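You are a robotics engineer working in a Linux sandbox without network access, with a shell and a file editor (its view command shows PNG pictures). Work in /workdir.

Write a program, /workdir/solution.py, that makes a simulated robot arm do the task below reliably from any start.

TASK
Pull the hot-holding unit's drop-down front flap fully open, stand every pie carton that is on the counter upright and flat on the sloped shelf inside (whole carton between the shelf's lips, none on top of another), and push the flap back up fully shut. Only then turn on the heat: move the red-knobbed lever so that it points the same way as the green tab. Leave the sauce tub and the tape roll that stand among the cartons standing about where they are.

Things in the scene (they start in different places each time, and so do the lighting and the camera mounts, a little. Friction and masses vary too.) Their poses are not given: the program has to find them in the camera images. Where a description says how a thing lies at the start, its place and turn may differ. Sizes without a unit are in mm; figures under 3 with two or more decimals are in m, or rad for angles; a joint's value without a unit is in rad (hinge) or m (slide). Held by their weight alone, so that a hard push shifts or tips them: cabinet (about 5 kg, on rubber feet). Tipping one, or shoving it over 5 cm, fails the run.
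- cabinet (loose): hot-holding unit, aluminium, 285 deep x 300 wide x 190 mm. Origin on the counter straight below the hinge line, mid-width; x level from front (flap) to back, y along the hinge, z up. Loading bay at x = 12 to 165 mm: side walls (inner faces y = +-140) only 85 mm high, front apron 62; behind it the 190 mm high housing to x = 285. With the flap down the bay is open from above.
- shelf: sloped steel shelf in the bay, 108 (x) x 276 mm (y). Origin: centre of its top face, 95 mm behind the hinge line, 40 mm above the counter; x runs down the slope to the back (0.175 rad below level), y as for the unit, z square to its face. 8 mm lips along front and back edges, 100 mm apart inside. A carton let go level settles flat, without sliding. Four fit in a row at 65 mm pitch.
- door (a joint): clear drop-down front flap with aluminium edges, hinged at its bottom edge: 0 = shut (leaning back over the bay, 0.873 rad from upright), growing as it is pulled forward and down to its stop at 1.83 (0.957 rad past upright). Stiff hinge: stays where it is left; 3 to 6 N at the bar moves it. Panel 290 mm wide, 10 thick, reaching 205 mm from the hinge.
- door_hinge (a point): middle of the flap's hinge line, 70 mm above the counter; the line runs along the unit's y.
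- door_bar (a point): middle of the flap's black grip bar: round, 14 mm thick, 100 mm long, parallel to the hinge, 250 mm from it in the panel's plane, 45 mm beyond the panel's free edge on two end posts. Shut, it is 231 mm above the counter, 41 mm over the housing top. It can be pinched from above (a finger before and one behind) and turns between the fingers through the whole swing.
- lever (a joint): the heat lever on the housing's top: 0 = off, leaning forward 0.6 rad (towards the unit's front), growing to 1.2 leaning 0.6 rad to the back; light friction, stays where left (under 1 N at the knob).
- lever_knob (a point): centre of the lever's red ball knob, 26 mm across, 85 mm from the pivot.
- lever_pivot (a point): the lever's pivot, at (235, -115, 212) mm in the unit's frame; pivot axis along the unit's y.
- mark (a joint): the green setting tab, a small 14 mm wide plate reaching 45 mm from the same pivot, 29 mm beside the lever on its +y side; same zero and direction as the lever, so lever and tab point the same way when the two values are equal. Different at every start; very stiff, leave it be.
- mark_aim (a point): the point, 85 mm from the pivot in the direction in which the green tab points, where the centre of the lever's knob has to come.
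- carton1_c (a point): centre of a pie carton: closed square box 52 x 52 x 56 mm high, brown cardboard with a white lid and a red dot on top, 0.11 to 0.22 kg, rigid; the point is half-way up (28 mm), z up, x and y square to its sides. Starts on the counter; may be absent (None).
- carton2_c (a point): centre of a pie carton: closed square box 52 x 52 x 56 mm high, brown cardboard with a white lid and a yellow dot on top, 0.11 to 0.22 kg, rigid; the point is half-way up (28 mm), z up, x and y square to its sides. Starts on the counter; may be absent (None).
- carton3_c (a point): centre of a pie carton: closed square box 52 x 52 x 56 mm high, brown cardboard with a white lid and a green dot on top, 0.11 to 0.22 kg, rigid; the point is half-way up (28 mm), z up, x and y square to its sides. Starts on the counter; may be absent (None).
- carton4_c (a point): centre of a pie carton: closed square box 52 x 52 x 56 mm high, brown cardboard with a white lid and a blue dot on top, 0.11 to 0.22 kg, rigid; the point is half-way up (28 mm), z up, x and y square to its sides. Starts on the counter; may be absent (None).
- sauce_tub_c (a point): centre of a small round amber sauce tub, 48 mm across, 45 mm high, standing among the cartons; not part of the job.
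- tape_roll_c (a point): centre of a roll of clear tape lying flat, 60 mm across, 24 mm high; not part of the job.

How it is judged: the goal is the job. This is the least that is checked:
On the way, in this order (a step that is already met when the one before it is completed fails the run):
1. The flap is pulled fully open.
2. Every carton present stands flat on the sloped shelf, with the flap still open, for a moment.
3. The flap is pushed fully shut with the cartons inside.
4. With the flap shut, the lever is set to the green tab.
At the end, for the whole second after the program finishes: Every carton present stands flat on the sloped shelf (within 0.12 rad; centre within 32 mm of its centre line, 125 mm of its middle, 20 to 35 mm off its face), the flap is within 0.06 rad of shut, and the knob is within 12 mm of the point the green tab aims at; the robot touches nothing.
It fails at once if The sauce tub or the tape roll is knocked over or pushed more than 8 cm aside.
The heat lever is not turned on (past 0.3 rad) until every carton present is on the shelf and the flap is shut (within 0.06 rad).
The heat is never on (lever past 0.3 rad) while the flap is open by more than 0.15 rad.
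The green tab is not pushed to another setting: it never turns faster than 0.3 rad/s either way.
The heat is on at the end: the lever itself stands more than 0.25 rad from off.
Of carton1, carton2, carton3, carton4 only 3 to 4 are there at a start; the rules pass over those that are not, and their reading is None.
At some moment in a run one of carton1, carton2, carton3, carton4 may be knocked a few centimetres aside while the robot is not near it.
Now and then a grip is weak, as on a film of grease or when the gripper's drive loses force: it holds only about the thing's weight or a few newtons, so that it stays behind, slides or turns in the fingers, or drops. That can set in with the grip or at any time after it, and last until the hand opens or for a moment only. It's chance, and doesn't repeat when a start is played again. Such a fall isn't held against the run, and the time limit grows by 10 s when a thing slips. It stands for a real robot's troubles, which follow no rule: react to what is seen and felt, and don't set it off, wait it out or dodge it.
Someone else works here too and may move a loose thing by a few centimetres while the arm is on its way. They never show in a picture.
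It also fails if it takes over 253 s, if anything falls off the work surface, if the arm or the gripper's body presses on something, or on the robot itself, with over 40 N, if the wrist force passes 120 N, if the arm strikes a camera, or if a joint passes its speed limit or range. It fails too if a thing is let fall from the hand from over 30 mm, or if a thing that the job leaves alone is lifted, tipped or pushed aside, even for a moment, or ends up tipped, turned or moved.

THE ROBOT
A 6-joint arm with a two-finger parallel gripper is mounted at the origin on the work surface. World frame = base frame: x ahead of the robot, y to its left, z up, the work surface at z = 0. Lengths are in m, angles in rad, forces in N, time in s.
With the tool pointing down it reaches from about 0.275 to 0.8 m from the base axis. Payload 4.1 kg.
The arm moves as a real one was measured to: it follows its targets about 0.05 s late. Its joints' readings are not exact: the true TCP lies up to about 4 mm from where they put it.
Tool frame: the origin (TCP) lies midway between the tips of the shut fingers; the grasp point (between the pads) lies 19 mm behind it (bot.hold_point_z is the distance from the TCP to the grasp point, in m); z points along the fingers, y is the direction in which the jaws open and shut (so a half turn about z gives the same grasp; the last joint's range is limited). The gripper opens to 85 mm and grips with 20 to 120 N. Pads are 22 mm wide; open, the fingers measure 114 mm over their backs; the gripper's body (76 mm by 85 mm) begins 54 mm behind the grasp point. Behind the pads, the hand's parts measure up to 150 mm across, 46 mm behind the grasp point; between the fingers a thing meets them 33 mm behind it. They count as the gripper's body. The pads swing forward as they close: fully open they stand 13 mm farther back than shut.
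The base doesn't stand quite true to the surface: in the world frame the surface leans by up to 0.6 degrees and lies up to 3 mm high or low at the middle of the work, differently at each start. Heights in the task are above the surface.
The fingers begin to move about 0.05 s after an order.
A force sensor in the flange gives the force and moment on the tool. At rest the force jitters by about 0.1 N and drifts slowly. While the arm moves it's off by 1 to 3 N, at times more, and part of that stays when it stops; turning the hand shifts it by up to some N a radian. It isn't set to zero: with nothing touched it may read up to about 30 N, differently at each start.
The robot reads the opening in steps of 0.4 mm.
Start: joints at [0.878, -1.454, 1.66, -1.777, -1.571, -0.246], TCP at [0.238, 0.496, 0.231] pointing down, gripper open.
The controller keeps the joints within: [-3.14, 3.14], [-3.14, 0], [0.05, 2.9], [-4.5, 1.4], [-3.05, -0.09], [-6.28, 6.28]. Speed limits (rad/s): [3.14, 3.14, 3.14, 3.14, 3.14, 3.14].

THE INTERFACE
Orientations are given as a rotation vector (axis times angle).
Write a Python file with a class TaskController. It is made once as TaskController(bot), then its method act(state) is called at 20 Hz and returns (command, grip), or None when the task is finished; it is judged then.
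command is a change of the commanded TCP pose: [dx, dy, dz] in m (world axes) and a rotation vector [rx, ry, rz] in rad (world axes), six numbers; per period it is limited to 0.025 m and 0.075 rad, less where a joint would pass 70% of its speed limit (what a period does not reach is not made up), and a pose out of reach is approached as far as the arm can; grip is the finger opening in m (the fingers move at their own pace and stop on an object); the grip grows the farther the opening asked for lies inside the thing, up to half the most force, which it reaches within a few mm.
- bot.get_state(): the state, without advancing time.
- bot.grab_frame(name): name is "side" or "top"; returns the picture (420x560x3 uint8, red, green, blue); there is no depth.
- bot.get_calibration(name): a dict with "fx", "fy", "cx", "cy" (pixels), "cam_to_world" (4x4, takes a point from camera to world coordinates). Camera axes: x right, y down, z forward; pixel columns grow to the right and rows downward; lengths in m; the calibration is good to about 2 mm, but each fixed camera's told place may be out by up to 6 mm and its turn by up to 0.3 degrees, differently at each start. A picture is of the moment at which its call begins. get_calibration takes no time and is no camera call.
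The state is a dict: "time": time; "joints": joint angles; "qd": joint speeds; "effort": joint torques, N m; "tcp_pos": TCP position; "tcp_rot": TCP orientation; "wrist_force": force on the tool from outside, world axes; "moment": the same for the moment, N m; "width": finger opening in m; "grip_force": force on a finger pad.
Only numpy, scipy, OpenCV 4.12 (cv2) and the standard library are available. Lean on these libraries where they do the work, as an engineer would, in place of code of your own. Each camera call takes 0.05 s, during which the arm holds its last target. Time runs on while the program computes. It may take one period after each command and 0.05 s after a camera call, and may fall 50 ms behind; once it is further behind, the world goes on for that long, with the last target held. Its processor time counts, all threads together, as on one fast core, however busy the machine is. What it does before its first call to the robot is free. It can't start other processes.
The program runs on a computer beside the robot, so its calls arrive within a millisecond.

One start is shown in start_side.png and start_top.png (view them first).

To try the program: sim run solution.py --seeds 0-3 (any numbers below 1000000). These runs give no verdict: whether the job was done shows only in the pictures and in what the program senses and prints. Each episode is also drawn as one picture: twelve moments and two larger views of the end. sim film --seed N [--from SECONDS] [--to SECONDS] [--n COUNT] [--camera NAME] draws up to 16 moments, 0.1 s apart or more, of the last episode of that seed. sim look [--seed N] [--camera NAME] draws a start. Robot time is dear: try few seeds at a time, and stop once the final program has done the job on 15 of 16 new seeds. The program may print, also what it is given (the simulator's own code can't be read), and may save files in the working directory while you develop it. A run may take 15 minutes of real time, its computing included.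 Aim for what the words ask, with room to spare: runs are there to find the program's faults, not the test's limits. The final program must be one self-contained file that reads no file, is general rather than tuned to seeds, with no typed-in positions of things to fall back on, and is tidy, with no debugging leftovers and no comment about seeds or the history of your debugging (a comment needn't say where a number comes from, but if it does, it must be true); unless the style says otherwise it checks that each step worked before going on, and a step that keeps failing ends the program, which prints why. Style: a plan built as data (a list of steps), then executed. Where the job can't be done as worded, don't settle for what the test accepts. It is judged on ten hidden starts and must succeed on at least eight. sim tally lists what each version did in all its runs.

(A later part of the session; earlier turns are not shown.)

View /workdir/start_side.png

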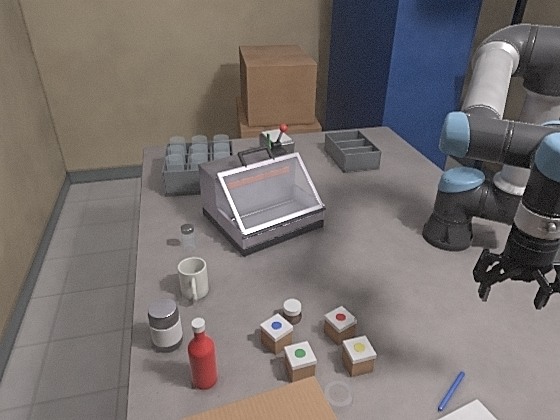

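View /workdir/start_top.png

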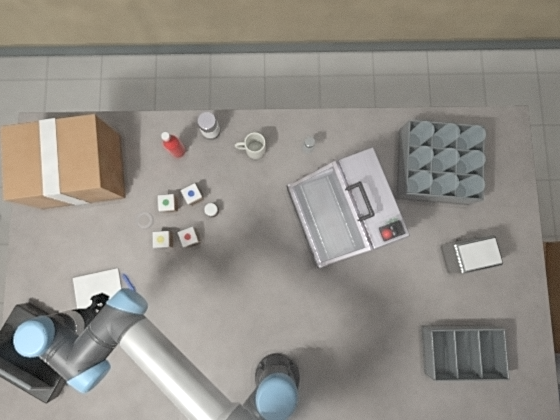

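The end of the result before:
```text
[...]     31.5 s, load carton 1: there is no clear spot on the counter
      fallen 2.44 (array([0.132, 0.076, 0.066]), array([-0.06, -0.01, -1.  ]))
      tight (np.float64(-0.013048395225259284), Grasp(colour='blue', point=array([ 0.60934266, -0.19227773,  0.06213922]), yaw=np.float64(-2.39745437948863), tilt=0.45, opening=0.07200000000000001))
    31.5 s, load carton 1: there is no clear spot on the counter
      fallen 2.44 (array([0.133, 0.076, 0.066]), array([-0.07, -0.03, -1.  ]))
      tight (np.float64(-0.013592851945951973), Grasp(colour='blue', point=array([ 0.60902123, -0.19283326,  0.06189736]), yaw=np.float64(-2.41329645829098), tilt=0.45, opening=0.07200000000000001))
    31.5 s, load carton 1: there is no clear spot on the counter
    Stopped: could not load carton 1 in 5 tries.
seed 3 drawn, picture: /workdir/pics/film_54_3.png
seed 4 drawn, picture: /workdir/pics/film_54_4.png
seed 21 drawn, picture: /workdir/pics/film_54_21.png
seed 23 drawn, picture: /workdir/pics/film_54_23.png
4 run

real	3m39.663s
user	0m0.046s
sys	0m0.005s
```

```bash
cd /workdir; python3 - <<'E'
import re
s=open('src/e_job.py').read()
a=s.index("def tipping_room"); b=s.index("def shelf_gaps")
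s=s[:a]+'''def spot_room(obstacles, spot, footprint):
    """The room around the parts of the arm when it sets a carton down at a spot."""
    plan = turned((obstacles - spot)[:, :2], -np.arctan2(spot[1], spot[0]))
    return min(box_distance(plan[obstacles[:, 2] > underside] - middle, half)
               for underside, middle, half in footprint)


'''+s[b:]
s=s.replace('''Grasp = namedtuple''','''# The arm from above as it sets a carton down, x away from the base: (underside, middle, half size).
PLAIN_FOOTPRINT = ((0.0, (0, 0), (0.045, 0.06)),  # carton and fingers
                   (0.07, (0, 0), (0.045, 0.075)))  # hand
TIPPING_FOOTPRINT = (PLAIN_FOOTPRINT[0],
                     (0.03, (-0.06, 0), (0.05, 0.075)),  # hand
                     (0.07, (-0.16, 0), (0.1, 0.06)),  # wrist
                     (0.15, (-0.3, -0.06), (0.08, 0.13)))  # end of the forearm

Grasp = namedtuple''')
a=s.index("        spot = self.clear_spot(top, colour)"); b=s.index("        yield from self.pick(grasp)\n        yield from arm.move([arm.target + 0.1")
s=s[:a]+'''        lid = hand_turn(grasp.yaw, 0).inv().apply(scene.cartons[colour].pose[:3, 2])
        can_tip = grasp.tilt == 0 and lid[2] > -0.7 and abs(lid[1]) < 0.7
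        spot = self.clear_spot(top, colour, TIPPING_FOOTPRINT)
        if spot is None:
            can_tip, spot = False, self.clear_spot(top, colour, PLAIN_FOOTPRINT)
        if spot is None:
            raise Retry("there is no clear spot on the counter")
        # With the lid facing away from the base, a tilt of the hand outwards turns it up.
        sense = -1 if lid[0] < -0.7 else 1
        yaw = grasp.yaw + wrap(np.arctan2(spot[1], spot[0]) - sense * np.pi / 2 - grasp.yaw)
        tilt = sense * TIPPING_TILT * can_tip
'''+s[b:]
a=s.index("    def clear_spot"); b=s.index("    def transfer")
s=s[:a]+'''    def clear_spot(self, top, skip, footprint):
        """The roomiest spot on the stretch of counter in front of the open flap, or None."""
        middle = self.at_unit(-0.42, 0.1, 0)
        obstacles = self.scene.obstacles(top, middle, 0.28, skip)
        obstacles = np.vstack([obstacles, apply(self.scene.unit, flap_outline(FLAP_OPEN))])
        shifts = np.arange(-0.18, 0.19, 0.02)
        spots = [middle + (x, y, 0) for x, y in product(shifts, shifts)]
        spots = [spot for spot in spots if 0.55 < np.linalg.norm(spot[:2]) < 0.72]
        rooms = [spot_room(obstacles, spot, footprint) for spot in spots]
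        return spots[np.argmax(rooms)] if max(rooms, default=0) > 0 else None

'''+s[b:]
a=s.index("    def travel("); b=s.index("    def stand_back")
s=s[:a]+'''    def travel(self, point, yaw, tilt=0.0):
        """Go up, across and down to a point, keeping clear of the base and within reach."""
        height = self.clear_height()
        way = np.linspace(*(np.append(end[:2], max(end[2], height)) for end in (self.arm.target, point)), 9)
        radii = np.linalg.norm(way[:, :2], axis=1)
        way[1:-1, :2] *= np.maximum(LOOK_RADIUS / radii[1:-1, None], 1)
        way[:, 2] = np.minimum(way[:, 2], np.interp(radii, (0.68, 0.72, 0.8), (0.45, 0.32, 0.22)))
        yield from self.arm.move([*way, point], yaw, tilt)
        yield from self.arm.settle()

'''+s[b:]
s=re.sub(r"^ *self\.(slot|touch|merit|spot) = .*\n","",s,flags=re.M)
s=s.replace("if abs(lever - tab) < 0.03:","if abs(lever - tab) < 0.025:")
open('src/e_job.py','w').write(s)
s=open('src/c_scene.py').read()
s=re.sub(r"^ *self\.(best|spread) = .*\n","",s,flags=re.M)
open('src/c_scene.py','w').write(s)
s=open('src/z_dev.py').read()
s=s.replace("'slot %.0f'%(getattr(job,'slot',0)*1e3),'touch %.1f'%(getattr(job,'touch',[0,0,0])[2]*1e3))",")").replace("'  fallen %.2f'%sc.best","'  fallen'").replace("print('  spot',job.spot,job.merit)","print('  spot',r)").replace("job.merit[0]<.002 and print('  tight',job.merit)","(m:=hand_room(sc.obstacles(a[0],r.point,.16,r.colour),r))<.008 and print('  tight %.3f'%m,r)")
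open('src/z_dev.py','w').write(s)
E
sh mk.sh; cat -n solution.py | sed -n '520,1010p'
```

```bash
cd /workdir; cat -n solution.py | sed -n '1010,1500p'
```

```text
   520	    fits = []
   521	    for flip, height, quarters in ((0, CARTON_HEIGHT, 1), (np.pi / 2, CARTON_WIDTH, 4), (np.pi, CARTON_HEIGHT, 1)):
   522	        def placed(values):
   523	            change = np.zeros(6)
   524	            change[free] = values
   525	            centre = np.append(xy, height / 2) + change[:3] * 40 * MM
   526	            return floor @ rigid(centre, (*change[3:5], 0)) @ planar(0, 0, change[5]) @ rigid(turn=(flip, 0, 0))
   527	
   528	        def misfit(values):
   529	            pose = placed(values)
   530	            return -sum(view.agreement(pose) for view in views)
   531	
   532	        for quarter in range(quarters):
   533	            yaws = (quarter + np.arange(0, 1, 0.2)) * np.pi / 2
   534	            start = min((np.append(np.zeros(len(free) - 1), yaw) for yaw in yaws), key=misfit)
   535	            options = {"initial_simplex": np.vstack([start, start + 0.2 * np.eye(len(free))]),
   536	                       "xatol": 0.02, "fatol": 0.005, "maxfev": 250}
   537	            fit = minimize(misfit, start, method="Nelder-Mead", options=options)
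   538	            fits.append((-fit.fun, placed(fit.x)))
   539	    return max(fits, key=lambda fit: fit[0])
   540	
   541	
   542	# ------------------------------------------------------------------- scene
   543	
   544	Carton = namedtuple("Carton", "pose place")  # pose: its centre, with z towards the lid
   545	ON_COUNTER, ON_SHELF, ASTRAY = "on the counter", "on the shelf", "fallen or perched"
   546	LOOK_RADIUS = 0.32  # how far from the base the hand stays during a look
   547	FAINT_DOT = 0.035  # contrast of a dot seen at a slant, in glare or through the flap
   548	COUNTER_LOW, COUNTER_HIGH = (0.1, -0.7), (0.9, 0.7)  # the part within the arm's reach
   549	
   550	
   551	def square_outline(half, span):
   552	    """Points along the four sides of a square."""
   553	    side = np.stack([np.full(7, half), np.linspace(-span, span, 7)], -1)
   554	    return np.vstack([turned(side, quarter * np.pi / 2) for quarter in range(4)])
   555	
   556	
   557	def turned(xy, angle):
   558	    return xy @ planar(0, 0, angle)[:2, :2].T
   559	
   560	
   561	def lid_yaw(sightings):
   562	    """The turn of a square lid, from (view, x-y of its middle) pairs."""
   563	    yaws = np.arange(45) * np.pi / 90
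   564	    spin = np.exp(1j * yaws)[:, None]
   565	    inner, outer = (spin * (square_outline(half, 21 * MM) @ [1, 1j]) for half in (23 * MM, 30 * MM))
   566	    inner, outer = (np.stack([ring.real, ring.imag], -1) for ring in (inner, outer))
   567	    score = sum(np.tanh((view.around(view.light, xy, inner) - view.around(view.light, xy, outer)) / 0.5).mean(1)
   568	                for view, xy in sightings)
   569	    weight = (score - np.percentile(score, 60)).clip(0)
   570	    return np.angle(weight @ np.exp(4j * yaws)) / 4
   571	
   572	
   573	def standing_carton(sightings, floor, place):
   574	    """A carton from sightings of its dot, made as if it stood on a floor; None if they make no sense."""
   575	    dots = np.array([xy for _, xy in sightings])
   576	    if np.linalg.norm(dots[0] - dots[-1]) > 14 * MM:
   577	        # The cameras disagree, so the lid is at another height: cross the two rays.
   578	        eyes = np.array([view.eye for view, _ in sightings])
   579	        rays = np.column_stack([dots, (0, 0)]) - eyes
   580	        reach = np.linalg.lstsq(rays.T * (1, -1), eyes[1] - eyes[0], rcond=None)[0]
   581	        ends = eyes + reach[:, None] * rays
   582	        x, y, z = ends[0]
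   583	        if np.linalg.norm(ends[0] - ends[1]) < 6 * MM:
   584	            return Carton(floor @ planar(x, y, lid_yaw(sightings[:1]), z + CARTON_HEIGHT / 2), ASTRAY) if z > 0 else None
   585	        dots, sightings = dots[:1], sightings[:1]  # the side camera has seen something else
   586	    if place == ON_SHELF:  # the side camera sees these lids at too flat a slant to be of much use
   587	        dots, sightings = dots[:1], sightings[:1]
   588	    (x, y), yaw = dots.mean(0), lid_yaw(sightings)
   589	    depth = CARTON_WIDTH / 2 * (abs(np.cos(yaw)) + abs(np.sin(yaw)))
   590	    on_lip = place == ON_SHELF and abs(x) + depth > SHELF_HALF_DEPTH + 6 * MM
   591	    return Carton(floor @ planar(x, y, yaw, CARTON_HEIGHT / 2), ASTRAY if on_lip else place)
   592	
   593	
   594	def line(start, end):
   595	    """Points every few mm from one point to another, both given in mm."""
   596	    return np.linspace(start, end, int(np.linalg.norm(np.subtract(end, start)) / 8) + 2) * MM
   597	
   598	
   599	def flap_outline(angle):
   600	    """Points along the flap's edges and its handle, in the unit's frame."""
   601	    edges = [line((0, -145, 205), (0, 145, 205)), line((0, -55, 257), (0, 55, 257))]
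   602	    edges += [line((0, y, 0), (0, y, 205)) for y in np.linspace(-145, 145, 7)]
   603	    return apply(flap_frame(angle), np.vstack(edges))
   604	
   605	
   606	def body_outline():
   607	    """Points along the top edges of the unit's apron, side walls and housing, in its frame."""
   608	    edges = [line((x, -150, z), (x, 150, z)) for x, z in ((0, 75), (12, 62), (165, 130), (165, 190), (285, 190))]
   609	    edges += [line((0, y, 85), (165, y, 85)) for y in (-150, -140, 140, 150)]
   610	    edges += [line((165, y, 190), (285, y, 190)) for y in (-150, 150)]
   611	    return np.vstack(edges)
   612	
   613	
   614	class Scene:
   615	    """What the cameras have found out, kept up to date by looking again."""
   616	
   617	    def __init__(self, bot):
   618	        self.bot = bot
   619	        self.cameras = [Camera(bot.get_calibration(name)) for name in ("top", "side")]
   620	        self.ground = np.eye(4)
   621	        self.unit_place = None  # x, y, yaw on the ground
   622	        self.flap = FLAP_SHUT
   623	        self.colours = set()  # of all the cartons seen so far
   624	        self.cartons = {}
   625	        self.cap_sightings = []
   626	        self.tab_angles = []
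   627	
   628	    @property
   629	    def unit(self):
   630	        return self.ground @ planar(*self.unit_place)
   631	
   632	    def picture(self, name, count=2):
   633	        camera = self.cameras[("top", "side").index(name)]
   634	        return Picture(camera, [self.bot.grab_frame(name) for _ in range(count)])
   635	
   636	    def pictures(self, count=2):
   637	        return [self.picture(name, count) for name in ("top", "side")]
   638	
   639	    # The unit.
   640	
   641	    def discover_unit(self, top):
   642	        """Try every red spot as the lever's knob, with the unit at every turn."""
   643	        view = PlanView(top, planar(0, 0, 0, knob_point(0.1)[2]), COUNTER_LOW, COUNTER_HIGH)
   644	        model = joined(BODY, moved(FLAP, flap_frame(0.05)))
   645	        spots = [xy for _, xy, _ in find_spots(view, DOT_HUES["red"], KNOB_SIZE / 2)[:5]]
   646	        knobs = np.array([knob_point(lever)[:2] for lever in np.linspace(0, 0.2, 5)])
   647	        best = 0.0
   648	        for xy in spots:
   649	            for yaw in np.arange(-np.pi, np.pi, 0.03):
   650	                origins = xy - turned(knobs, yaw)
   651	                scores = wire_scores([top], model, [planar(*origin, yaw) for origin in origins])
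   652	                if scores.max() > best:
   653	                    best, self.unit_place = scores.max(), np.append(origins[scores.argmax()], yaw)
   654	        if best < 0.3:
   655	            raise Retry("the unit is not to be seen")
   656	        self.fit_unit([top])
   657	
   658	    def search_unit(self, pictures, reach, turn):
   659	        """The best place for the unit near the known one, and its score."""
   660	        shifts = np.arange(-reach, reach + 1e-6, 3 * MM)
   661	        shifts = np.stack(np.meshgrid(shifts, shifts), -1).reshape(-1, 2)
   662	        best = (0.0, self.unit_place)
   663	        for yaw in self.unit_place[2] + np.arange(-turn, turn + 1e-6, 0.02):
   664	            poses = np.tile(planar(0, 0, yaw), (len(shifts), 1, 1))
   665	            poses[:, :2, 3] = self.unit_place[:2] + shifts
   666	            scores = wire_scores(pictures, BODY, self.ground @ poses)
   667	            if scores.max() > best[0]:
   668	                best = (scores.max(), np.append(poses[scores.argmax(), :2, 3], yaw))
   669	        return best
   670	
   671	    def fit_unit(self, pictures):
   672	        for reach in (2.5, 1.5):
   673	            found = [(picture.camera, match_wires(picture, BODY, self.unit, reach)) for picture in pictures]
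   674	
   675	            def errors(place):
   676	                pose = self.ground @ planar(*place)
   677	                return np.concatenate([wire_errors(camera, matches, pose) for camera, matches in found])
   678	
   679	            self.unit_place = least_squares(errors, self.unit_place, loss="cauchy", f_scale=0.5,
   680	                                            x_scale=0.01, max_nfev=20).x
   681	
   682	    def follow_unit(self, pictures):
   683	        """Find the unit anew if it has left its place.  Returns whether it had."""
   684	        score = wire_scores(pictures, BODY, [self.unit])[0]
   685	        nearby, place = self.search_unit(pictures, 9 * MM, 0.02)
   686	        if score > 0.55 and nearby < score + 0.1:
   687	            return False
   688	        best, place = self.search_unit(pictures, 60 * MM, 0.24)
   689	        if best < score + 0.1:
   690	            return False
   691	        self.unit_place = place
   692	        self.fit_unit(pictures)
   693	        return True
   694	
   695	    def find_flap(self, pictures):
   696	        angles = np.arange(FLAP_SHUT - 0.05, FLAP_OPEN + 0.06, 0.01)
   697	        scores = np.concatenate([wire_scores(pictures, FLAP, [self.unit @ flap_frame(a) for a in part])
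   698	                                 for part in np.array_split(angles, 16)])
   699	        self.flap = angles[scores.argmax()]
   700	        found = [(picture.camera, match_wires(picture, FLAP, self.unit @ flap_frame(self.flap), 2))
   701	                 for picture in pictures]
   702	
   703	        def errors(angle):
   704	            pose = self.unit @ flap_frame(angle[0])
   705	            return np.concatenate([wire_errors(camera, matches, pose) for camera, matches in found])
   706	
   707	        self.flap = least_squares(errors, [self.flap], loss="cauchy", f_scale=0.5, x_scale=0.01).x[0]
   708	
   709	    # The cameras.
   710	
   711	    def sight_cap(self, state):
   712	        self.cap_sightings += [(picture, cap_points(state)) for picture in self.pictures(1)]
   713	
   714	    def calibrate(self, pictures):
   715	        """Adjust cameras, ground and unit until all that was seen agrees with the arm."""
   716	        doubt = np.array(2 * ([3 * MM] * 3 + [0.0022] * 3) + [2 * MM, 0.004, 0.004])
   717	        lids = self.ground @ planar(0, 0, 0, CARTON_HEIGHT)
   718	        views = [PlanView(picture, lids, COUNTER_LOW, COUNTER_HIGH) for picture in pictures]
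   719	        dots = [[find_dot(view, colour) for view in views] for colour in DOT_HUES]
   720	        dots = np.array([pair for pair in dots if all(xy is not None for xy in pair)]).reshape(-1, 2, 2)
   721	        dots = dots[np.linalg.norm(dots[:, 0] - dots[:, 1], axis=-1) < 0.03]
   722	        on_lid = lambda xy: apply(self.ground, np.column_stack([xy, np.full(len(xy), CARTON_HEIGHT)]))
   723	        dot_pixels = [camera.project(on_lid(dots[:, i])) for i, camera in enumerate(self.cameras)]
   724	        middle = planar(*self.unit_place[:2], 0)
   725	
   726	        def errors(values, found):
   727	            for camera, error in zip(self.cameras, values[:12].reshape(2, 6)):
   728	                camera.correct(error)
   729	            self.ground = middle @ rigid(values[12] * UP, (*values[13:15], 0)) @ np.linalg.inv(middle)
   730	            self.unit_place = values[15:18]
   731	            poses = {"world": np.eye(4), "unit": self.unit, "flap": self.unit @ flap_frame(values[18])}
   732	            points = on_lid(values[19:].reshape(-1, 2))
   733	            return np.concatenate(
   734	                [values[:15] / doubt / 2, (values[15:] - start[15:]) / 0.1]
   735	                + [wire_errors(camera, matches, poses[frame]) / noise for camera, matches, frame, noise in found]
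   736	                + [(camera.project(points) - pixels).ravel() / 0.5
   737	                   for camera, pixels in zip(self.cameras, dot_pixels)])
   738	
   739	        values = start = np.concatenate([np.zeros(15), self.unit_place, [self.flap], dots[:, 0].ravel()])
   740	        for stage, reach in enumerate((8, 3, 2, 2)):
   741	            found = [(picture.camera, match_cap(picture, points, reach), "world", 2.0)
   742	                     for picture, points in self.cap_sightings]
   743	            if stage == 1:
   744	                self.unit_place = self.search_unit(pictures, 15 * MM, 0.04)[1]
   745	                self.find_flap(pictures)
   746	                values[15:19] = *self.unit_place, self.flap
   747	            if stage >= 1:
   748	                flap = self.unit @ flap_frame(values[18])
   749	                for picture in pictures:
   750	                    found += [(picture.camera, match_wires(picture, BODY, self.unit, reach), "unit", 1.4),
   751	                              (picture.camera, match_wires(picture, FLAP, flap, reach), "flap", 2.0)]
   752	            values = least_squares(errors, values, args=(found,), loss="soft_l1", f_scale=0.5,
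   753	                                   x_scale=0.003, ftol=1e-4, max_nfev=20).x
   754	            errors(values, found)
   755	
   756	    # The cartons.
   757	
   758	    def find_cartons(self, pictures):
   759	        """Find the cartons whose lids face up."""
   760	        self.cartons = {}
   761	        floors = ((ON_SHELF, self.unit @ SHELF, (-0.12, -0.17), (0.09, 0.17), {"least": FAINT_DOT}),
   762	                  (ON_COUNTER, self.ground, COUNTER_LOW, COUNTER_HIGH, {"barred": self.behind_unit}))
   763	        for place, floor, low, high, options in floors:
   764	            views = [PlanView(picture, floor @ rigid(CARTON_HEIGHT * UP), low, high) for picture in pictures]
   765	            for colour in DOT_HUES.keys() - self.cartons.keys():
   766	                sightings = [(view, find_dot(view, colour, **options)) for view in views]
   767	                if sightings[0][1] is None:  # from the side alone, a fallen carton's lid looks much the same
   768	                    continue
   769	                carton = standing_carton([(view, xy) for view, xy in sightings if xy is not None], floor, place)
   770	                if carton:
   771	                    self.cartons[colour] = carton
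   772	                    self.colours.add(colour)
   773	
   774	    def find_fallen(self, pictures):
   775	        """The pose of a carton that its dot has not given away, or None."""
   776	        views = [CardboardView(picture, [pose for pose, _ in self.cartons.values()]) for picture in pictures]
   777	        fits = [(0.6, None)]
   778	        for floor, low, high, level in ((self.ground, COUNTER_LOW, COUNTER_HIGH, True),
   779	                                        (self.unit @ SHELF, (-0.11, -0.14), (0.07, 0.14), False)):
   780	            middle = floor @ rigid(CARTON_WIDTH / 2 * UP)
   781	            plan = PlanView(pictures[0], middle, low, high)
   782	            points = apply(middle, np.dstack([plan.xy, np.zeros(plan.light.shape)]))
   783	            top, side = (sample(view.brown, view.camera.project(points)) for view in views)
   784	            blobs = plan.annulus_mean((top + side) / 2, 0, 22 * MM) - plan.annulus_mean(top, 50 * MM, 65 * MM)
   785	            fits += [fit_fallen(views, floor, plan.xy[cell], level) for cell in plan.peaks(blobs, 0.25)[:3]]
   786	        return max(fits, key=lambda fit: fit[0])[1]
   787	
   788	    def shelf_spans(self):
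   789	        """The stretches of the unit's y that cartons on the shelf take up."""
   790	        poses = [np.linalg.inv(self.unit) @ pose for pose, place in self.cartons.values() if place == ON_SHELF]
   791	        halves = [CARTON_WIDTH / 2 * np.abs(pose[1, :2]).sum() for pose in poses]
   792	        return sorted((pose[1, 3] - half, pose[1, 3] + half) for pose, half in zip(poses, halves))
   793	
   794	    def in_bay(self, colour):
   795	        x, y, _ = unapply(self.unit, self.cartons[colour].pose[:3, 3])
   796	        return 0 < x < 0.2 and abs(y) < 0.15
   797	
   798	    def under_flap(self, colour):
   799	        """Whether the open flap would keep the hand from a carton on the counter."""
   800	        centre = unapply(self.unit, self.cartons[colour].pose[:3, 3])
   801	        overhead = flap_outline(FLAP_OPEN)
   802	        overhead = overhead[overhead[:, 2] > 0.09]
   803	        return centre[2] < 0.04 and np.linalg.norm((overhead - centre)[:, :2], axis=1).min() < 0.075
   804	
   805	    def dot_shift(self, picture, colour):
   806	        """How far from its known place a carton's dot is now; None if it is hidden."""
   807	        lid = self.cartons[colour].pose @ rigid(CARTON_HEIGHT / 2 * UP)
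   808	        return find_dot(PlanView(picture, lid, (-0.12, -0.12), (0.12, 0.12)), colour, FAINT_DOT)
   809	
   810	    # The lever.
   811	
   812	    def lever_angle(self, pictures):
   813	        """The lever's angle, from the place of its red knob."""
   814	        sightings = []
   815	        for picture in pictures:
   816	            camera = picture.camera
   817	            middle = apply(self.unit, knob_point(LEVER_LEAN))
   818	            facing = Rotation.align_vectors([camera.pose[:3, 3] - middle], [UP])[0]
   819	            plane = rigid(middle, facing.as_rotvec())
   820	            spots = find_spots(PlanView(picture, plane, (-0.09, -0.09), (0.09, 0.09)), -0.9, KNOB_SIZE / 2)
   821	            if spots:
   822	                sightings.append((camera, camera.project(apply(plane, np.append(spots[0][1], 0)))))
   823	        angles = np.arange(-0.1, LEVER_RANGE + 0.1, 0.004)
   824	        knobs = apply(self.unit, [knob_point(angle) for angle in angles])
   825	        misses = [np.linalg.norm(camera.project(knobs) - pixel, axis=-1) for camera, pixel in sightings]
   826	        misses = [miss for miss in misses if miss.min() < 3]
   827	        if not misses:
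   828	            raise Retry("the lever's knob is not to be seen")
   829	        return angles[np.square(misses).sum(0).argmin()]
   830	
   831	    def tab_angle(self):
   832	        """The tab's angle, from the looks during which the flap's handle was not in front of it."""
   833	        return np.median(self.tab_angles)
   834	
   835	    def sight_tab(self, pictures):
   836	        self.tab_angles.append(fit_tab([TabView(picture, self.unit) for picture in pictures]))
   837	
   838	    # What stands around a carton.
   839	
   840	    def obstacles(self, top, centre, reach, skip):
   841	        """World points on the tops of the things around a point, but for one carton."""
   842	        centre = unapply(self.ground, centre)[:2]
   843	        view_at = lambda z: PlanView(top, self.ground @ rigid(z * UP), centre - reach, centre + reach)
   844	        raised = lambda xy, z: apply(self.ground, np.column_stack([xy, np.full(len(xy), z)]))
   845	        points = [apply(self.unit, body_outline()), apply(self.unit, flap_outline(self.flap))]
   846	        points += [apply(pose, CARTON_CENTRES) for colour, (pose, _) in self.cartons.items() if colour != skip]
   847	        known = [unapply(self.ground, pose[:3, 3])[:2] for pose, _ in self.cartons.values()]
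   848	        for radius, height, contrast in ((TUB_RADIUS, TUB_HEIGHT, 0.12), (TAPE_RADIUS, TAPE_HEIGHT, 0.015)):
   849	            for xy in find_rounds(view_at(height), radius, contrast):
   850	                if np.linalg.norm(known - xy, axis=-1).min() > 35 * MM and not self.behind_unit(xy, -0.22):
   851	                    known.append(xy)
   852	                    points.append(raised(xy + circle(radius, 24), height))
   853	                    break
   854	        # Whatever else differs from the counter, and is not the arm, counts too: as tall if it is bulky.
   855	        view = view_at(CARTON_HEIGHT)
   856	        odd = (abs(view.chroma - typical(view.chroma)) > 0.2) | (view.light > np.percentile(view.light, 80) + 0.25)
   857	        bulky = cv2.morphologyEx(odd.astype(np.uint8), cv2.MORPH_OPEN, np.ones((11, 11))) > 0
   858	        for cells, height in ((bulky, 0.1), (odd & ~bulky, TAPE_HEIGHT)):
   859	            xy = view.xy[::2, ::2][cells[::2, ::2]]
   860	            unknown = np.linalg.norm(xy[:, None] - known, axis=-1).min(1) > 55 * MM
   861	            unknown &= ~self.behind_unit(xy, -0.25) & (np.linalg.norm(xy, axis=1) > LOOK_RADIUS + 0.02)
   862	            points.append(raised(xy[unknown], height))
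   863	        return np.vstack(points)
   864	
   865	    def behind_unit(self, xy, front=0.0):
   866	        """Whether the top camera sees the unit, back from x = `front`, in place of the counter there."""
   867	        x, y = turned(xy - self.unit_place[:2], -self.unit_place[2]).T
   868	        return (front < x) & (x < 0.45) & (abs(y) < 0.18)
   869	
   870	
   871	# --------------------------------------------------------------------- arm
   872	
   873	FULL_OPENING = 85 * MM
   874	TURN_SPEEDS = (1.2, 0.6)  # rad/s, in yaw and in tilt
   875	
   876	
   877	def hand_turn(yaw, tilt):
   878	    """The hand pointing down with its jaws along `yaw`, then tilted about the jaw line."""
   879	    down = Rotation.from_matrix([[0, 1, 0], [1, 0, 0], [0, 0, -1]])
   880	    return Rotation.from_euler("ZX", [yaw, tilt]) * down
   881	
   882	
   883	def give_way(force, slack):
   884	    """How far to yield in one period to the part of a force that exceeds `slack`."""
   885	    return np.clip((force - np.clip(force, -slack, slack)) * 0.03 * MM, -MM, MM)
   886	
   887	
   888	class Arm:
   889	    """Motions, as generators of one (command, grip) per period."""
   890	
   891	    def __init__(self, state):
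   892	        self.state = state
   893	        self.target = self.position
   894	        jaws = self.measured_turn.apply([0, 1, 0])
   895	        self.angles = np.array([np.arctan2(jaws[1], jaws[0]), 0.0])  # yaw and tilt
   896	        self.turn = self.measured_turn
   897	        self.opening = FULL_OPENING
   898	        self.zero = np.array(state["wrist_force"])
   899	
   900	    @property
   901	    def position(self):
   902	        return np.array(self.state["tcp_pos"])
   903	
   904	    @property
   905	    def measured_turn(self):
   906	        return Rotation.from_rotvec(self.state["tcp_rot"])
   907	
   908	    @property
   909	    def width(self):
   910	        return self.state["width"]
   911	
   912	    @property
   913	    def force(self):
   914	        return self.state["wrist_force"] - self.zero
   915	
   916	    def pressed(self, limit):
   917	        return np.linalg.norm(self.force) > limit
   918	
   919	    def step(self, target=None, angles=None):
   920	        target = self.target if target is None else np.array(target)
   921	        self.angles = self.angles if angles is None else angles
   922	        turn = hand_turn(*self.angles)
   923	        command = np.append(target - self.target, (turn * self.turn.inv()).as_rotvec())
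   924	        self.target, self.turn = target, turn
   925	        yield command, self.opening
   926	
   927	    def wait(self, seconds):
   928	        for _ in range(round(seconds / PERIOD)):
   929	            yield from self.step()
   930	
   931	    def tare(self):
   932	        readings = []
   933	        for _ in range(3):
   934	            yield from self.step()
   935	            readings.append(self.state["wrist_force"])
   936	        self.zero = np.mean(readings, axis=0)
   937	
   938	    def settle(self):
   939	        """Come to rest in free space, and make up any motion that the controller left out."""
   940	        yield from self.wait(0.2)
   941	        goal = self.target
   942	        if np.linalg.norm(goal - self.position) > 2 * MM or (self.turn * self.measured_turn.inv()).magnitude() > 0.02:
   943	            yield from self.wait(0.3)
   944	            self.target, self.turn = self.position, self.measured_turn
   945	            yield from self.move([goal], speed=0.1)
   946	            yield from self.wait(0.2)
   947	
   948	    def grip(self, opening, speed=1.0):
   949	        """Move the fingers to an opening, or until they stop on something."""
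   950	        while self.opening != opening:
   951	            self.opening = float(np.clip(opening, self.opening - speed * PERIOD, self.opening + speed * PERIOD))
   952	            yield from self.step()
   953	        widths = []
   954	        while len(widths) < 4 or (np.ptp(widths[-3:]) > 0.5 * MM and len(widths) < 40):
   955	            yield from self.step()
   956	            widths.append(self.width)
   957	
   958	    def move(self, points, yaw=None, tilt=0.0, speed=0.35, stop=None):
   959	        """Go through points, rounding the corners.  Returns True if `stop` cut it short."""
   960	        points = np.vstack([self.target, *points])
   961	        start = self.angles
   962	        swing = np.zeros(2) if yaw is None else (yaw, tilt) - start
   963	        reached = np.append(0, np.cumsum(np.linalg.norm(np.diff(points, axis=0), axis=1) + 1e-9))
   964	        count = int(max(reached[-1] / speed, np.linalg.norm(swing / TURN_SPEEDS)) / PERIOD) + 1
   965	        ramp = np.hanning(5 + int(speed * 10))[1:-1]
   966	        shares = np.pad(np.linspace(0, 1, count + 1), len(ramp) - 1, mode="edge")
   967	        course = [shares] + [np.interp(shares * reached[-1], reached, axis) for axis in points.T]
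   968	        course = np.transpose([np.convolve(row, ramp / ramp.sum(), "valid") for row in course])
   969	        for share, *point in course[1:]:
   970	            yield from self.step(point, start + share * swing)
   971	            if stop and stop():
   972	                return True
   973	        return False
   974	
   975	
   976	# ------------------------------------------------------------------- steps
   977	
   978	FINGER_THICKNESS, PAD_WIDTH = 14.5 * MM, 22 * MM
   979	HAND_HALF_SIZE = np.array([75, 40]) * MM  # along and across the jaws, behind the pads
   980	BAR_OPENING, BAR_DEPTH = 44 * MM, 16 * MM  # depth: TCP below the middle of the thing
   981	KNOB_OPENING, KNOB_DEPTH = 54 * MM, 14 * MM
   982	CARTON_OPENING, CARTON_DEPTH = 72 * MM, 6 * MM
   983	RELEASE_X = 84 * MM  # in front of the shelf's middle, so that the hand clears the housing
   984	LEAST_SPACING = 6 * MM
   985	FIRM_GRIP = 35.0  # N; a sound grip on a carton reads about 60
   986	TIPPING_TILT = 1.08  # far enough for a carton to drop onto its next face
   987	
   988	# The arm from above as it sets a carton down, x away from the base: (underside, middle, half size).
   989	PLAIN_FOOTPRINT = ((0.0, (0, 0), (0.045, 0.06)),  # carton and fingers
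   990	                   (0.07, (0, 0), (0.045, 0.075)))  # hand
   991	TIPPING_FOOTPRINT = (PLAIN_FOOTPRINT[0],
   992	                     (0.03, (-0.06, 0), (0.05, 0.075)),  # hand
   993	                     (0.07, (-0.16, 0), (0.1, 0.06)),  # wrist
   994	                     (0.15, (-0.3, -0.06), (0.08, 0.13)))  # end of the forearm
   995	
   996	Grasp = namedtuple("Grasp", "colour point yaw tilt opening")
   997	
   998	
   999	def box_distance(points, half_size):
  1000	    """The least distance from points to a box about the origin."""
  1001	    outside = np.abs(points) - half_size
  1002	    distances = np.linalg.norm(outside.clip(0), axis=-1) + outside.max(-1).clip(max=0)
  1003	    return distances.min(initial=np.inf)
  1004	
  1005	
  1006	def hand_room(obstacles, grasp):
  1007	    """The room left beside the open fingers and the hand on their way in to a grasp."""
  1008	    local = hand_turn(grasp.yaw, grasp.tilt).inv().apply(obstacles - grasp.point)
  1009	    plan, behind = local[:, [1, 0]], -local[:, 2]
  1010	    fingers = (grasp.opening / 2 + FINGER_THICKNESS, PAD_WIDTH / 2)
```

```text
  1010	    fingers = (grasp.opening / 2 + FINGER_THICKNESS, PAD_WIDTH / 2)
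  1011	    return min(box_distance(plan[behind > -2 * MM], fingers), box_distance(plan[behind > 50 * MM], HAND_HALF_SIZE))
  1012	
  1013	
  1014	def spot_room(obstacles, spot, footprint):
  1015	    """The room around the parts of the arm when it sets a carton down at a spot."""
  1016	    plan = turned((obstacles - spot)[:, :2], -np.arctan2(spot[1], spot[0]))
  1017	    return min(box_distance(plan[obstacles[:, 2] > underside] - middle, half)
  1018	               for underside, middle, half in footprint)
  1019	
  1020	
  1021	def shelf_gaps(spans):
  1022	    """The free stretches (low y, high y) of the shelf."""
  1023	    return np.concatenate([[-BAY_HALF_WIDTH], np.ravel(spans), [BAY_HALF_WIDTH]]).reshape(-1, 2)
  1024	
  1025	
  1026	def next_slot(spans, count):
  1027	    """Where along the shelf to put the next of `count` cartons; None if they do not all fit."""
  1028	    gaps = shelf_gaps(spans)
  1029	    spacing = lambda filled: (gaps[:, 1] - gaps[:, 0] - filled * CARTON_WIDTH) / (filled + 1)
  1030	    filled = np.zeros(len(gaps))
  1031	    for _ in range(count):
  1032	        filled[spacing(filled + 1).argmax()] += 1
  1033	    if spacing(filled)[filled > 0].min() < LEAST_SPACING:
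  1034	        return None
  1035	    last = np.flatnonzero(filled)[-1]
  1036	    return gaps[last, 1] - spacing(filled)[last] - CARTON_WIDTH / 2
  1037	
  1038	
  1039	class Job:
  1040	    """The steps that a plan is made of."""
  1041	
  1042	    def __init__(self, arm, scene):
  1043	        self.arm, self.scene = arm, scene
  1044	
  1045	    # Getting about.
  1046	
  1047	    def at_unit(self, *point):
  1048	        return apply(self.scene.unit, np.ravel(point))
  1049	
  1050	    def facing_unit(self):
  1051	        return wrap(heading(self.scene.unit), np.pi)
  1052	
  1053	    def clear_height(self):
  1054	        """A height for the TCP that is over everything on the unit."""
  1055	        return max(knob_point(LEVER_LEAN)[2] + KNOB_SIZE / 2, bar_point(self.scene.flap)[2] + 7 * MM) + 0.03
  1056	
  1057	    def travel(self, point, yaw, tilt=0.0):
  1058	        """Go up, across and down to a point, keeping clear of the base and within reach."""
  1059	        height = self.clear_height()
  1060	        way = np.linspace(*(np.append(end[:2], max(end[2], height)) for end in (self.arm.target, point)), 9)
  1061	        radii = np.linalg.norm(way[:, :2], axis=1)
  1062	        way[1:-1, :2] *= np.maximum(LOOK_RADIUS / radii[1:-1, None], 1)
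  1063	        way[:, 2] = np.minimum(way[:, 2], np.interp(radii, (0.68, 0.72, 0.8), (0.45, 0.32, 0.22)))
  1064	        yield from self.arm.move([*way, point], yaw, tilt)
  1065	        yield from self.arm.settle()
  1066	
  1067	    def stand_back(self):
  1068	        """Draw the arm in, so that both cameras see the unit and the counter in front of it."""
  1069	        direction = self.at_unit(-0.25, 0, 0)[:2]
  1070	        point = np.append(direction / np.linalg.norm(direction) * LOOK_RADIUS, self.clear_height())
  1071	        if np.linalg.norm(point - self.arm.target) > 0.03:
  1072	            yield from self.travel(point, self.facing_unit())
  1073	
  1074	    def look(self):
  1075	        yield from self.stand_back()
  1076	        pictures = self.scene.pictures(3)
  1077	        self.scene.follow_unit(pictures)
  1078	        self.scene.find_flap(pictures)
  1079	        return pictures
  1080	
  1081	    def confirm_unit(self):
  1082	        if self.scene.follow_unit([self.scene.picture("side")]):
  1083	            raise Retry("the unit was moved")
  1084	
  1085	    def reach_down(self, point, speed=0.06, limit=7.0):
  1086	        """Go down to a point; on meeting anything, go back up."""
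  1087	        start = self.arm.target
  1088	        yield from self.arm.tare()
  1089	        if (yield from self.arm.move([point], speed=speed, stop=lambda: self.arm.pressed(limit))):
  1090	            yield from self.arm.move([start], speed=0.1)
  1091	            raise Retry("the hand met something on its way down")
  1092	
  1093	    def let_go(self, opening):
  1094	        yield from self.arm.grip(opening)
  1095	        yield from self.arm.move([self.arm.target + 0.05 * self.arm.turn.apply(-UP)], speed=0.15)
  1096	
  1097	    # Survey.
  1098	
  1099	    def survey(self):
  1100	        """Find the unit, and show the wrist to the cameras to align them with the arm."""
  1101	        arm, scene = self.arm, self.scene
  1102	        yield from arm.settle()
  1103	        pictures = scene.pictures()
  1104	        scene.discover_unit(pictures[0])
  1105	        scene.find_flap(pictures[:1])
  1106	        scene.find_cartons(pictures[:1])
  1107	        if not scene.cartons:
  1108	            raise Retry("no carton is to be seen")
  1109	        cartons = np.mean([carton.pose[:3, 3] for carton in scene.cartons.values()], axis=0)
  1110	        stops = [(cartons + 0.26 * UP,), (self.at_unit(-0.13, 0, 0.26), self.at_unit(-0.13, 0, 0.15)),
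  1111	                 (self.at_unit(-0.13, 0, 0.28), self.at_unit(0.08, 0.06, 0.28))]
  1112	        scene.sight_cap(arm.state)
  1113	        for way in stops:
  1114	            yield from arm.move(way, self.facing_unit())
  1115	            yield from arm.settle()
  1116	            scene.sight_cap(arm.state)
  1117	        yield from self.stand_back()
  1118	        scene.sight_cap(arm.state)
  1119	        pictures = scene.pictures(3)
  1120	        scene.follow_unit(pictures[:1])
  1121	        scene.calibrate(pictures)
  1122	
  1123	    # The flap.
  1124	
  1125	    def swing_flap(self, goal):
  1126	        arm, scene = self.arm, self.scene
  1127	        yield from self.look()
  1128	        grasp = bar_point(scene.flap) - BAR_DEPTH * UP
  1129	        arm.opening = BAR_OPENING
  1130	        yield from self.travel(self.at_unit(grasp + 0.055 * UP), self.facing_unit())
  1131	        self.confirm_unit()
  1132	        yield from self.reach_down(self.at_unit(grasp))
  1133	        try:
  1134	            yield from self.pinch_bar()
  1135	            yield from self.carry_bar(goal)
  1136	        except Retry:
  1137	            yield from self.let_go(BAR_OPENING - 10 * MM)
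  1138	            raise
  1139	        yield from self.let_go(BAR_OPENING - 10 * MM)
  1140	        yield from self.look()
  1141	        if abs(scene.flap - goal) > 0.025:
  1142	            raise Retry(f"the flap stands at {scene.flap:.2f} rad")
  1143	
  1144	    def pinch_bar(self):
  1145	        """Shut the fingers slowly, giving way to the one that touches first."""
  1146	        arm = self.arm
  1147	        ahead = self.scene.unit[:3, 0]
  1148	        yield from arm.grip(30 * MM)
  1149	        yield from arm.tare()
  1150	        for opening in np.concatenate([np.arange(30, 9, -1.5), np.full(6, 9)]) * MM:
  1151	            arm.opening = opening
  1152	            yield from arm.step(arm.target + ahead * give_way(arm.force @ ahead, 1.0))
  1153	        if not 10.5 * MM < arm.width < 19 * MM:
  1154	            raise Retry("the fingers missed the bar")
  1155	
  1156	    def carry_bar(self, goal):
  1157	        """Take the bar round the hinge until the flap meets its stop."""
  1158	        arm, scene = self.arm, self.scene
  1159	        angle, sense = scene.flap, np.sign(goal - FLAP_LEAN)
  1160	        offset = arm.target - self.at_unit(bar_point(angle))
  1161	        rate, drags = 0.0, []
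  1162	        while (left := sense * (goal - angle)) > -0.04:
  1163	            rate = min(rate + 0.04, 0.55, max(2.5 * (left - 0.03), 0.04))
  1164	            angle += sense * rate * PERIOD
  1165	            inward, sideways, outward = (scene.unit @ flap_frame(angle))[:3, :3].T
  1166	            offset += outward * give_way(arm.force @ outward, 3.0) + sideways * give_way(arm.force @ sideways, 4.0)
  1167	            yield from arm.step(self.at_unit(bar_point(angle)) + offset)
  1168	            scene.flap = angle
  1169	            drag = sense * arm.force @ inward
  1170	            if self.weak():
  1171	                raise Retry("the grip on the bar gave way")
  1172	            if left > 0.035:
  1173	                drags.append(drag)
  1174	            usual = np.median(drags[-10:]) if len(drags) > 5 else 8.0
  1175	            if drag > (usual + 4 if left < 0.05 else 20):
  1176	                break
  1177	        for _ in range(8):
  1178	            yield from arm.step(arm.target + give_way(arm.force, 3.0))
  1179	
  1180	    # The cartons.
  1181	
  1182	    def load(self, count):
  1183	        """Work until `count` cartons, or all that there are, stand on the shelf."""
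  1184	        scene = self.scene
  1185	        for _ in range(10):
  1186	            pictures = yield from self.look()
  1187	            is_open = scene.flap > FLAP_OPEN - 0.1
  1188	            scene.find_cartons(pictures)
  1189	            for colour in sorted(scene.colours - scene.cartons.keys()):
  1190	                pose = scene.find_fallen(pictures)
  1191	                if pose is None:  # the flap may hide it
  1192	                    yield from self.swing_flap(FLAP_SHUT if is_open else FLAP_OPEN)
  1193	                    raise Retry(f"the {colour} carton is not to be seen")
  1194	                scene.cartons[colour] = Carton(pose, ASTRAY)
  1195	            waiting = [colour for colour, carton in scene.cartons.items() if carton.place != ON_SHELF]
  1196	            ready = [colour for colour in waiting
  1197	                     if scene.cartons[colour].place == ON_COUNTER and not scene.under_flap(colour)]
  1198	            strays = sorted(set(waiting) - set(ready), key=scene.in_bay, reverse=True)
  1199	            if ready and is_open:  # clear the counter first, unless a stray blocks the shelf
  1200	                strays = list(filter(scene.in_bay, strays))
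  1201	            if strays and scene.under_flap(strays[0]) and scene.flap > FLAP_LEAN:
  1202	                yield from self.swing_flap(FLAP_SHUT)
  1203	            elif strays and (is_open or not scene.in_bay(strays[0])):
  1204	                yield from self.rescue(pictures[0], strays[0])
  1205	            elif not is_open:
  1206	                yield from self.swing_flap(FLAP_OPEN)
  1207	            elif not waiting or len(scene.cartons) - len(waiting) >= count:
  1208	                scene.sight_tab(pictures)
  1209	                return
  1210	            elif (slot := next_slot(scene.shelf_spans(), len(waiting))) is None:
  1211	                yield from self.make_room()
  1212	            else:
  1213	                yield from self.transfer(self.choose_grasp(pictures[0], ready), slot)
  1214	        raise Retry("the cartons do not get onto the shelf")
  1215	
  1216	    def choose_grasp(self, top, colours, tilts=(0.0,)):
  1217	        """The plainest grasp that leaves the hand room enough, on the carton nearest to the unit."""
  1218	        options = []
  1219	        ahead = self.facing_unit()
  1220	        for colour in colours:
  1221	            pose = self.scene.cartons[colour].pose
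  1222	            obstacles = self.scene.obstacles(top, pose[:3, 3], 0.16, colour)
  1223	            distance = np.linalg.norm(pose[:3, 3] - self.scene.unit[:3, 3])
  1224	            level_axes = np.argsort(abs(pose[2, :3]))[:2]
  1225	            for axis, tilt, narrower, higher in product(level_axes, tilts, (0, 6 * MM), (0, 8 * MM)):
  1226	                turn = wrap(np.arctan2(pose[1, axis], pose[0, axis]) - ahead, np.pi)
  1227	                point = pose[:3, 3] + (higher - CARTON_DEPTH) * UP
  1228	                grasp = Grasp(colour, point, ahead + turn, tilt, CARTON_OPENING - narrower)
  1229	                along_lid = axis == 2  # so held, a fallen carton cannot be tipped upright
  1230	                cost = (0.6 * narrower + 0.3 * higher + 0.01 * distance + 0.0005 * abs(turn)
  1231	                        + 0.01 * abs(tilt) + 6 * MM * along_lid)
  1232	                options.append((min(hand_room(obstacles, grasp), 14 * MM) - cost, grasp))
  1233	        return max(options, key=lambda option: option[0])[1]
  1234	
  1235	    def confirm_carton(self, colour):
  1236	        for name in ("side", "top"):
  1237	            shift = self.scene.dot_shift(self.scene.picture(name), colour)
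  1238	            if shift is not None:
  1239	                if np.linalg.norm(shift) > 5 * MM:
  1240	                    raise Retry(f"the {colour} carton was moved")
  1241	                return
  1242	
  1243	    def holding(self):
  1244	        return CARTON_WIDTH - 5 * MM < self.arm.width < CARTON_HEIGHT + 3 * MM
  1245	
  1246	    def weak(self):
  1247	        return self.arm.state["grip_force"] < FIRM_GRIP
  1248	
  1249	    def pick(self, grasp):
  1250	        arm, scene = self.arm, self.scene
  1251	        back = hand_turn(grasp.yaw, grasp.tilt).apply(-UP)
  1252	        arm.opening = grasp.opening
  1253	        yield from self.travel(grasp.point + 0.11 * back, grasp.yaw, grasp.tilt)
  1254	        if scene.cartons[grasp.colour].place == ON_COUNTER:
  1255	            self.confirm_carton(grasp.colour)
  1256	        yield from arm.move([grasp.point + 0.055 * back], speed=0.2)
  1257	        yield from self.reach_down(grasp.point)
  1258	        scene.follow_unit([scene.picture("side")])
  1259	        yield from arm.grip(CARTON_WIDTH - 8 * MM, speed=0.05)
  1260	        if not self.holding() or self.weak():
  1261	            yield from self.let_go(grasp.opening)
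  1262	            raise Retry(f"the fingers got no firm hold of the {grasp.colour} carton")
  1263	
  1264	    def rescue(self, top, colour):
  1265	        """Fetch a stray carton to a clear spot on the counter, tipping it a quarter turn if it has fallen."""
  1266	        arm, scene = self.arm, self.scene
  1267	        grasp = self.choose_grasp(top, [colour], tilts=(0.0, -0.45, 0.45))
  1268	        lid = hand_turn(grasp.yaw, 0).inv().apply(scene.cartons[colour].pose[:3, 2])
  1269	        can_tip = grasp.tilt == 0 and lid[2] > -0.7 and abs(lid[1]) < 0.7
  1270	        spot = self.clear_spot(top, colour, TIPPING_FOOTPRINT)
  1271	        if spot is None:
  1272	            can_tip, spot = False, self.clear_spot(top, colour, PLAIN_FOOTPRINT)
  1273	        if spot is None:
  1274	            raise Retry("there is no clear spot on the counter")
  1275	        # With the lid facing away from the base, a tilt of the hand outwards turns it up.
  1276	        sense = -1 if lid[0] < -0.7 else 1
  1277	        yaw = grasp.yaw + wrap(np.arctan2(spot[1], spot[0]) - sense * np.pi / 2 - grasp.yaw)
  1278	        tilt = sense * TIPPING_TILT * can_tip
  1279	        yield from self.pick(grasp)
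  1280	        yield from arm.move([arm.target + 0.1 * arm.turn.apply(-UP)], speed=0.2)
  1281	        yield from self.travel(spot + 0.2 * UP, yaw)
  1282	        yield from arm.move([spot + 0.09 * UP], yaw, tilt, speed=0.1)
  1283	        if not self.holding():
  1284	            raise Retry("the carton slipped from the fingers")
  1285	        yield from self.set_down(spot + (0.035 if tilt else 0.026) * UP, FULL_OPENING)
  1286	        yield from arm.move([spot + 0.2 * UP], yaw, speed=0.15)
  1287	
  1288	    def clear_spot(self, top, skip, footprint):
  1289	        """The roomiest spot on the stretch of counter in front of the open flap, or None."""
  1290	        middle = self.at_unit(-0.42, 0.1, 0)
  1291	        obstacles = self.scene.obstacles(top, middle, 0.28, skip)
  1292	        obstacles = np.vstack([obstacles, apply(self.scene.unit, flap_outline(FLAP_OPEN))])
  1293	        shifts = np.arange(-0.18, 0.19, 0.02)
  1294	        spots = [middle + (x, y, 0) for x, y in product(shifts, shifts)]
  1295	        spots = [spot for spot in spots if 0.55 < np.linalg.norm(spot[:2]) < 0.72]
  1296	        rooms = [spot_room(obstacles, spot, footprint) for spot in spots]
  1297	        return spots[np.argmax(rooms)] if max(rooms, default=0) > 0 else None
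  1298	
  1299	    def transfer(self, grasp, slot):
  1300	        """Take a carton to a slot on the shelf; if that cannot be finished, put it back."""
  1301	        arm, scene = self.arm, self.scene
  1302	        yield from self.pick(grasp)
  1303	        home = arm.target
  1304	        height = home[2] - scene.cartons[grasp.colour].pose[2, 3] + CARTON_HEIGHT / 2
  1305	        seat = SHELF_CENTRE[2] + (SHELF_CENTRE[0] - RELEASE_X + CARTON_WIDTH / 2) * np.tan(SHELF_SLOPE)
  1306	        release = np.array([RELEASE_X, slot, seat + height])
  1307	        try:
  1308	            yield from self.carry(self.at_unit(release), self.facing_unit(), turn_back=True)
  1309	            self.confirm_slot(slot)
  1310	            yield from self.set_down(self.at_unit(release), CARTON_OPENING)
  1311	        except Retry:
  1312	            if self.holding():
  1313	                if np.linalg.norm((arm.target - home)[:2]) > 3 * MM:
  1314	                    yield from self.carry(home, grasp.yaw)
  1315	                yield from self.set_down(home, grasp.opening)
  1316	            raise
  1317	
  1318	    def carry(self, seat, yaw, turn_back=False):
  1319	        """Bring the held carton to just over where it is to go, passing over the open flap."""
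  1320	        arm, scene = self.arm, self.scene
  1321	        start, end = (unapply(scene.unit, point) for point in (arm.target, seat + 0.075 * UP))
  1322	        bar = bar_point(scene.flap)
  1323	        brink = bar[0] - 0.08
  1324	        way = [np.append(start[:2], max(start[2], 0.15 if start[0] > 0 else 0.1))]
  1325	        front, back = sorted((start, end), key=lambda point: point[0])
  1326	        if front[0] < bar[0] + 0.05 and back[0] > brink:
  1327	            crossing = [(max(front[0], brink), bar[2] + 0.06), (bar[0] + 0.035, bar[2] + 0.06), (0.05, 0.165)]
  1328	            crossing = [(x, np.interp(x, (front[0], back[0]), (front[1], back[1])), z)
  1329	                        for x, z in crossing if front[0] <= x <= back[0]]
  1330	            way += crossing if end[0] > start[0] else crossing[::-1]
  1331	
  1332	        def stop():
  1333	            x, _, z = unapply(scene.unit, arm.target)
  1334	            near_counter = x < brink or (x < 0 and z < 0.12)
  1335	            return not self.holding() or arm.pressed(25) or (turn_back and near_counter and self.weak())
  1336	
  1337	        if (yield from arm.move(apply(scene.unit, way + [end]), yaw, stop=stop)):
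  1338	            if not self.holding():
  1339	                yield from arm.wait(0.8)
  1340	                raise Retry("the carton slipped from the fingers")
  1341	            raise Retry("the hand met something" if arm.pressed(20) else "the grip went weak")
  1342	        yield from arm.wait(0.1)
  1343	
  1344	    def confirm_slot(self, slot):
  1345	        scene = self.scene
  1346	        side = scene.picture("side", 1)
  1347	        if scene.follow_unit([side]):
  1348	            raise Retry("the unit was moved")
  1349	        for colour, (pose, place) in scene.cartons.items():
  1350	            shift = scene.dot_shift(side, colour) if place == ON_SHELF else None
  1351	            if shift is not None:
  1352	                y = unapply(scene.unit, apply(pose, np.append(shift, 0)))[1]
  1353	                if abs(y - slot) < CARTON_WIDTH + 1 * MM:
  1354	                    raise Retry(f"the {colour} carton has got into the way")
  1355	
  1356	    def set_down(self, seat, opening):
  1357	        """Lower the held carton until it is felt to stand, and let go of it."""
  1358	        arm = self.arm
  1359	        if arm.target[2] > seat[2] + 0.028:
  1360	            yield from self.reach_down(seat + 0.028 * UP, speed=0.08)
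  1361	        yield from arm.move([seat - 0.008 * UP], speed=0.016, stop=lambda: arm.force[2] > 4)
  1362	        yield from self.let_go(opening)
  1363	
  1364	    def make_room(self):
  1365	        """Put the shut fingers into the widest gap on the shelf and push the cartons aside."""
  1366	        arm, scene = self.arm, self.scene
  1367	        gaps = shelf_gaps(scene.shelf_spans())
  1368	        widest = np.diff(gaps).argmax()
  1369	        at = lambda y: self.at_unit(RELEASE_X + 6 * MM, y, SHELF_CENTRE[2] + 0.025)
  1370	        middle = at(gaps[widest].mean())
  1371	        arm.opening = 0.0
  1372	        yield from self.travel(middle + 0.07 * UP, self.facing_unit())
  1373	        self.confirm_unit()
  1374	        yield from self.reach_down(middle)
  1375	        for sense, count, edge in ((-1, widest, gaps[widest, 0]), (1, len(gaps) - 1 - widest, gaps[widest, 1])):
  1376	            packed = BAY_HALF_WIDTH - count * (CARTON_WIDTH + 5 * MM)
  1377	            if count and packed > sense * edge:
  1378	                yield from arm.move([at(sense * (packed - PAD_WIDTH / 2))], speed=0.03, stop=lambda: arm.pressed(12))
  1379	                yield from arm.move([middle], speed=0.08)
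  1380	        yield from arm.move([middle + 0.07 * UP], speed=0.15)
  1381	
  1382	    # The lever.
  1383	
  1384	    def set_lever(self):
  1385	        arm, scene = self.arm, self.scene
  1386	        pictures = yield from self.look()
  1387	        scene.find_cartons(pictures[:1])
  1388	        astray = any(carton.place != ON_SHELF for carton in scene.cartons.values())
  1389	        if astray or scene.flap > 0.03:
  1390	            if scene.lever_angle(pictures) < 0.25:
  1391	                if astray:
  1392	                    yield from self.load(len(DOT_HUES))
  1393	                yield from self.swing_flap(FLAP_SHUT)
  1394	            raise Retry("the unit was not ready for the heat")
  1395	        tab, lever = scene.tab_angle(), scene.lever_angle(pictures)
  1396	        overshoot = 0.02
  1397	        for _ in range(3):
  1398	            if abs(lever - tab) < 0.025:
  1399	                return
  1400	            sense = np.sign(tab - lever)
  1401	            yield from self.push_lever(lever, tab - sense * overshoot, sense)
  1402	            lever = scene.lever_angle((yield from self.look()))
  1403	            overshoot = np.clip(overshoot + sense * (lever - tab), -0.06, 0.06)
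  1404	        if abs(lever - tab) > 0.05:
  1405	            raise Retry("the lever does not come to the tab")
  1406	
  1407	    def push_lever(self, start, goal, sense):
  1408	        """Straddle the knob with the open fingers and push it along with one pad."""
  1409	        arm = self.arm
  1410	        play = np.array([sense * (KNOB_OPENING - KNOB_SIZE) / 2, 0, 0])
  1411	
  1412	        def around(angle):
  1413	            # While the knob climbs the pad climbs faster, so that friction helps instead of jamming.
  1414	            climb = max(sense * (LEVER_LEAN - angle), 0) * 18 * MM
  1415	            return knob_point(angle) - (KNOB_DEPTH + climb) * UP
  1416	
  1417	        entry = around(start) - 4 * MM * UP
  1418	        arm.opening = KNOB_OPENING
  1419	        yield from self.travel(self.at_unit(entry + 0.06 * UP), self.facing_unit())
  1420	        self.confirm_unit()
  1421	        yield from self.reach_down(self.at_unit(entry + 0.3 * play))
  1422	        way = [entry + 0.6 * play] + [around(angle) + play for angle in np.linspace(start, goal, 12)]
  1423	        stuck = yield from arm.move(apply(self.scene.unit, way), speed=0.035, stop=lambda: arm.pressed(12))
  1424	        yield from arm.wait(0.2)
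  1425	        free = arm.target - self.scene.unit[:3, :3] @ play
  1426	        yield from arm.move([free], speed=0.06)
  1427	        yield from arm.move([free + 0.04 * UP], speed=0.15)
  1428	        if stuck:
  1429	            raise Retry("the lever does not give")
  1430	
  1431	
  1432	# -------------------------------------------------------------------- plan
  1433	
  1434	Step = namedtuple("Step", "name action arguments")
  1435	TRIES = 5
  1436	
  1437	
  1438	def make_plan():
  1439	    return [
  1440	        Step("survey the counter", Job.survey, ()),
  1441	        Step("open the flap", Job.swing_flap, (FLAP_OPEN,)),
  1442	        *(Step(f"load carton {count}", Job.load, (count,)) for count in range(1, len(DOT_HUES) + 1)),
  1443	        Step("shut the flap", Job.swing_flap, (FLAP_SHUT,)),
  1444	        Step("set the heat", Job.set_lever, ()),
  1445	    ]
  1446	
  1447	
  1448	class TaskController:
  1449	    def __init__(self, bot):
  1450	        self.job = Job(Arm(bot.get_state()), Scene(bot))
  1451	        self.commands = self.execute(make_plan())
  1452	
  1453	    def execute(self, plan):
  1454	        for step in plan:
  1455	            for _ in range(TRIES):
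  1456	                try:
  1457	                    yield from step.action(self.job, *step.arguments)
  1458	                    break
  1459	                except Retry as trouble:
  1460	                    print(f"{self.job.arm.state['time']:.1f} s, {step.name}: {trouble}")
  1461	            else:
  1462	                print(f"Stopped: could not {step.name} in {TRIES} tries.")
  1463	                return
  1464	        print("Done.")
  1465	
  1466	    def act(self, state):
  1467	        self.job.arm.state = state
  1468	        return next(self.commands, None)
```

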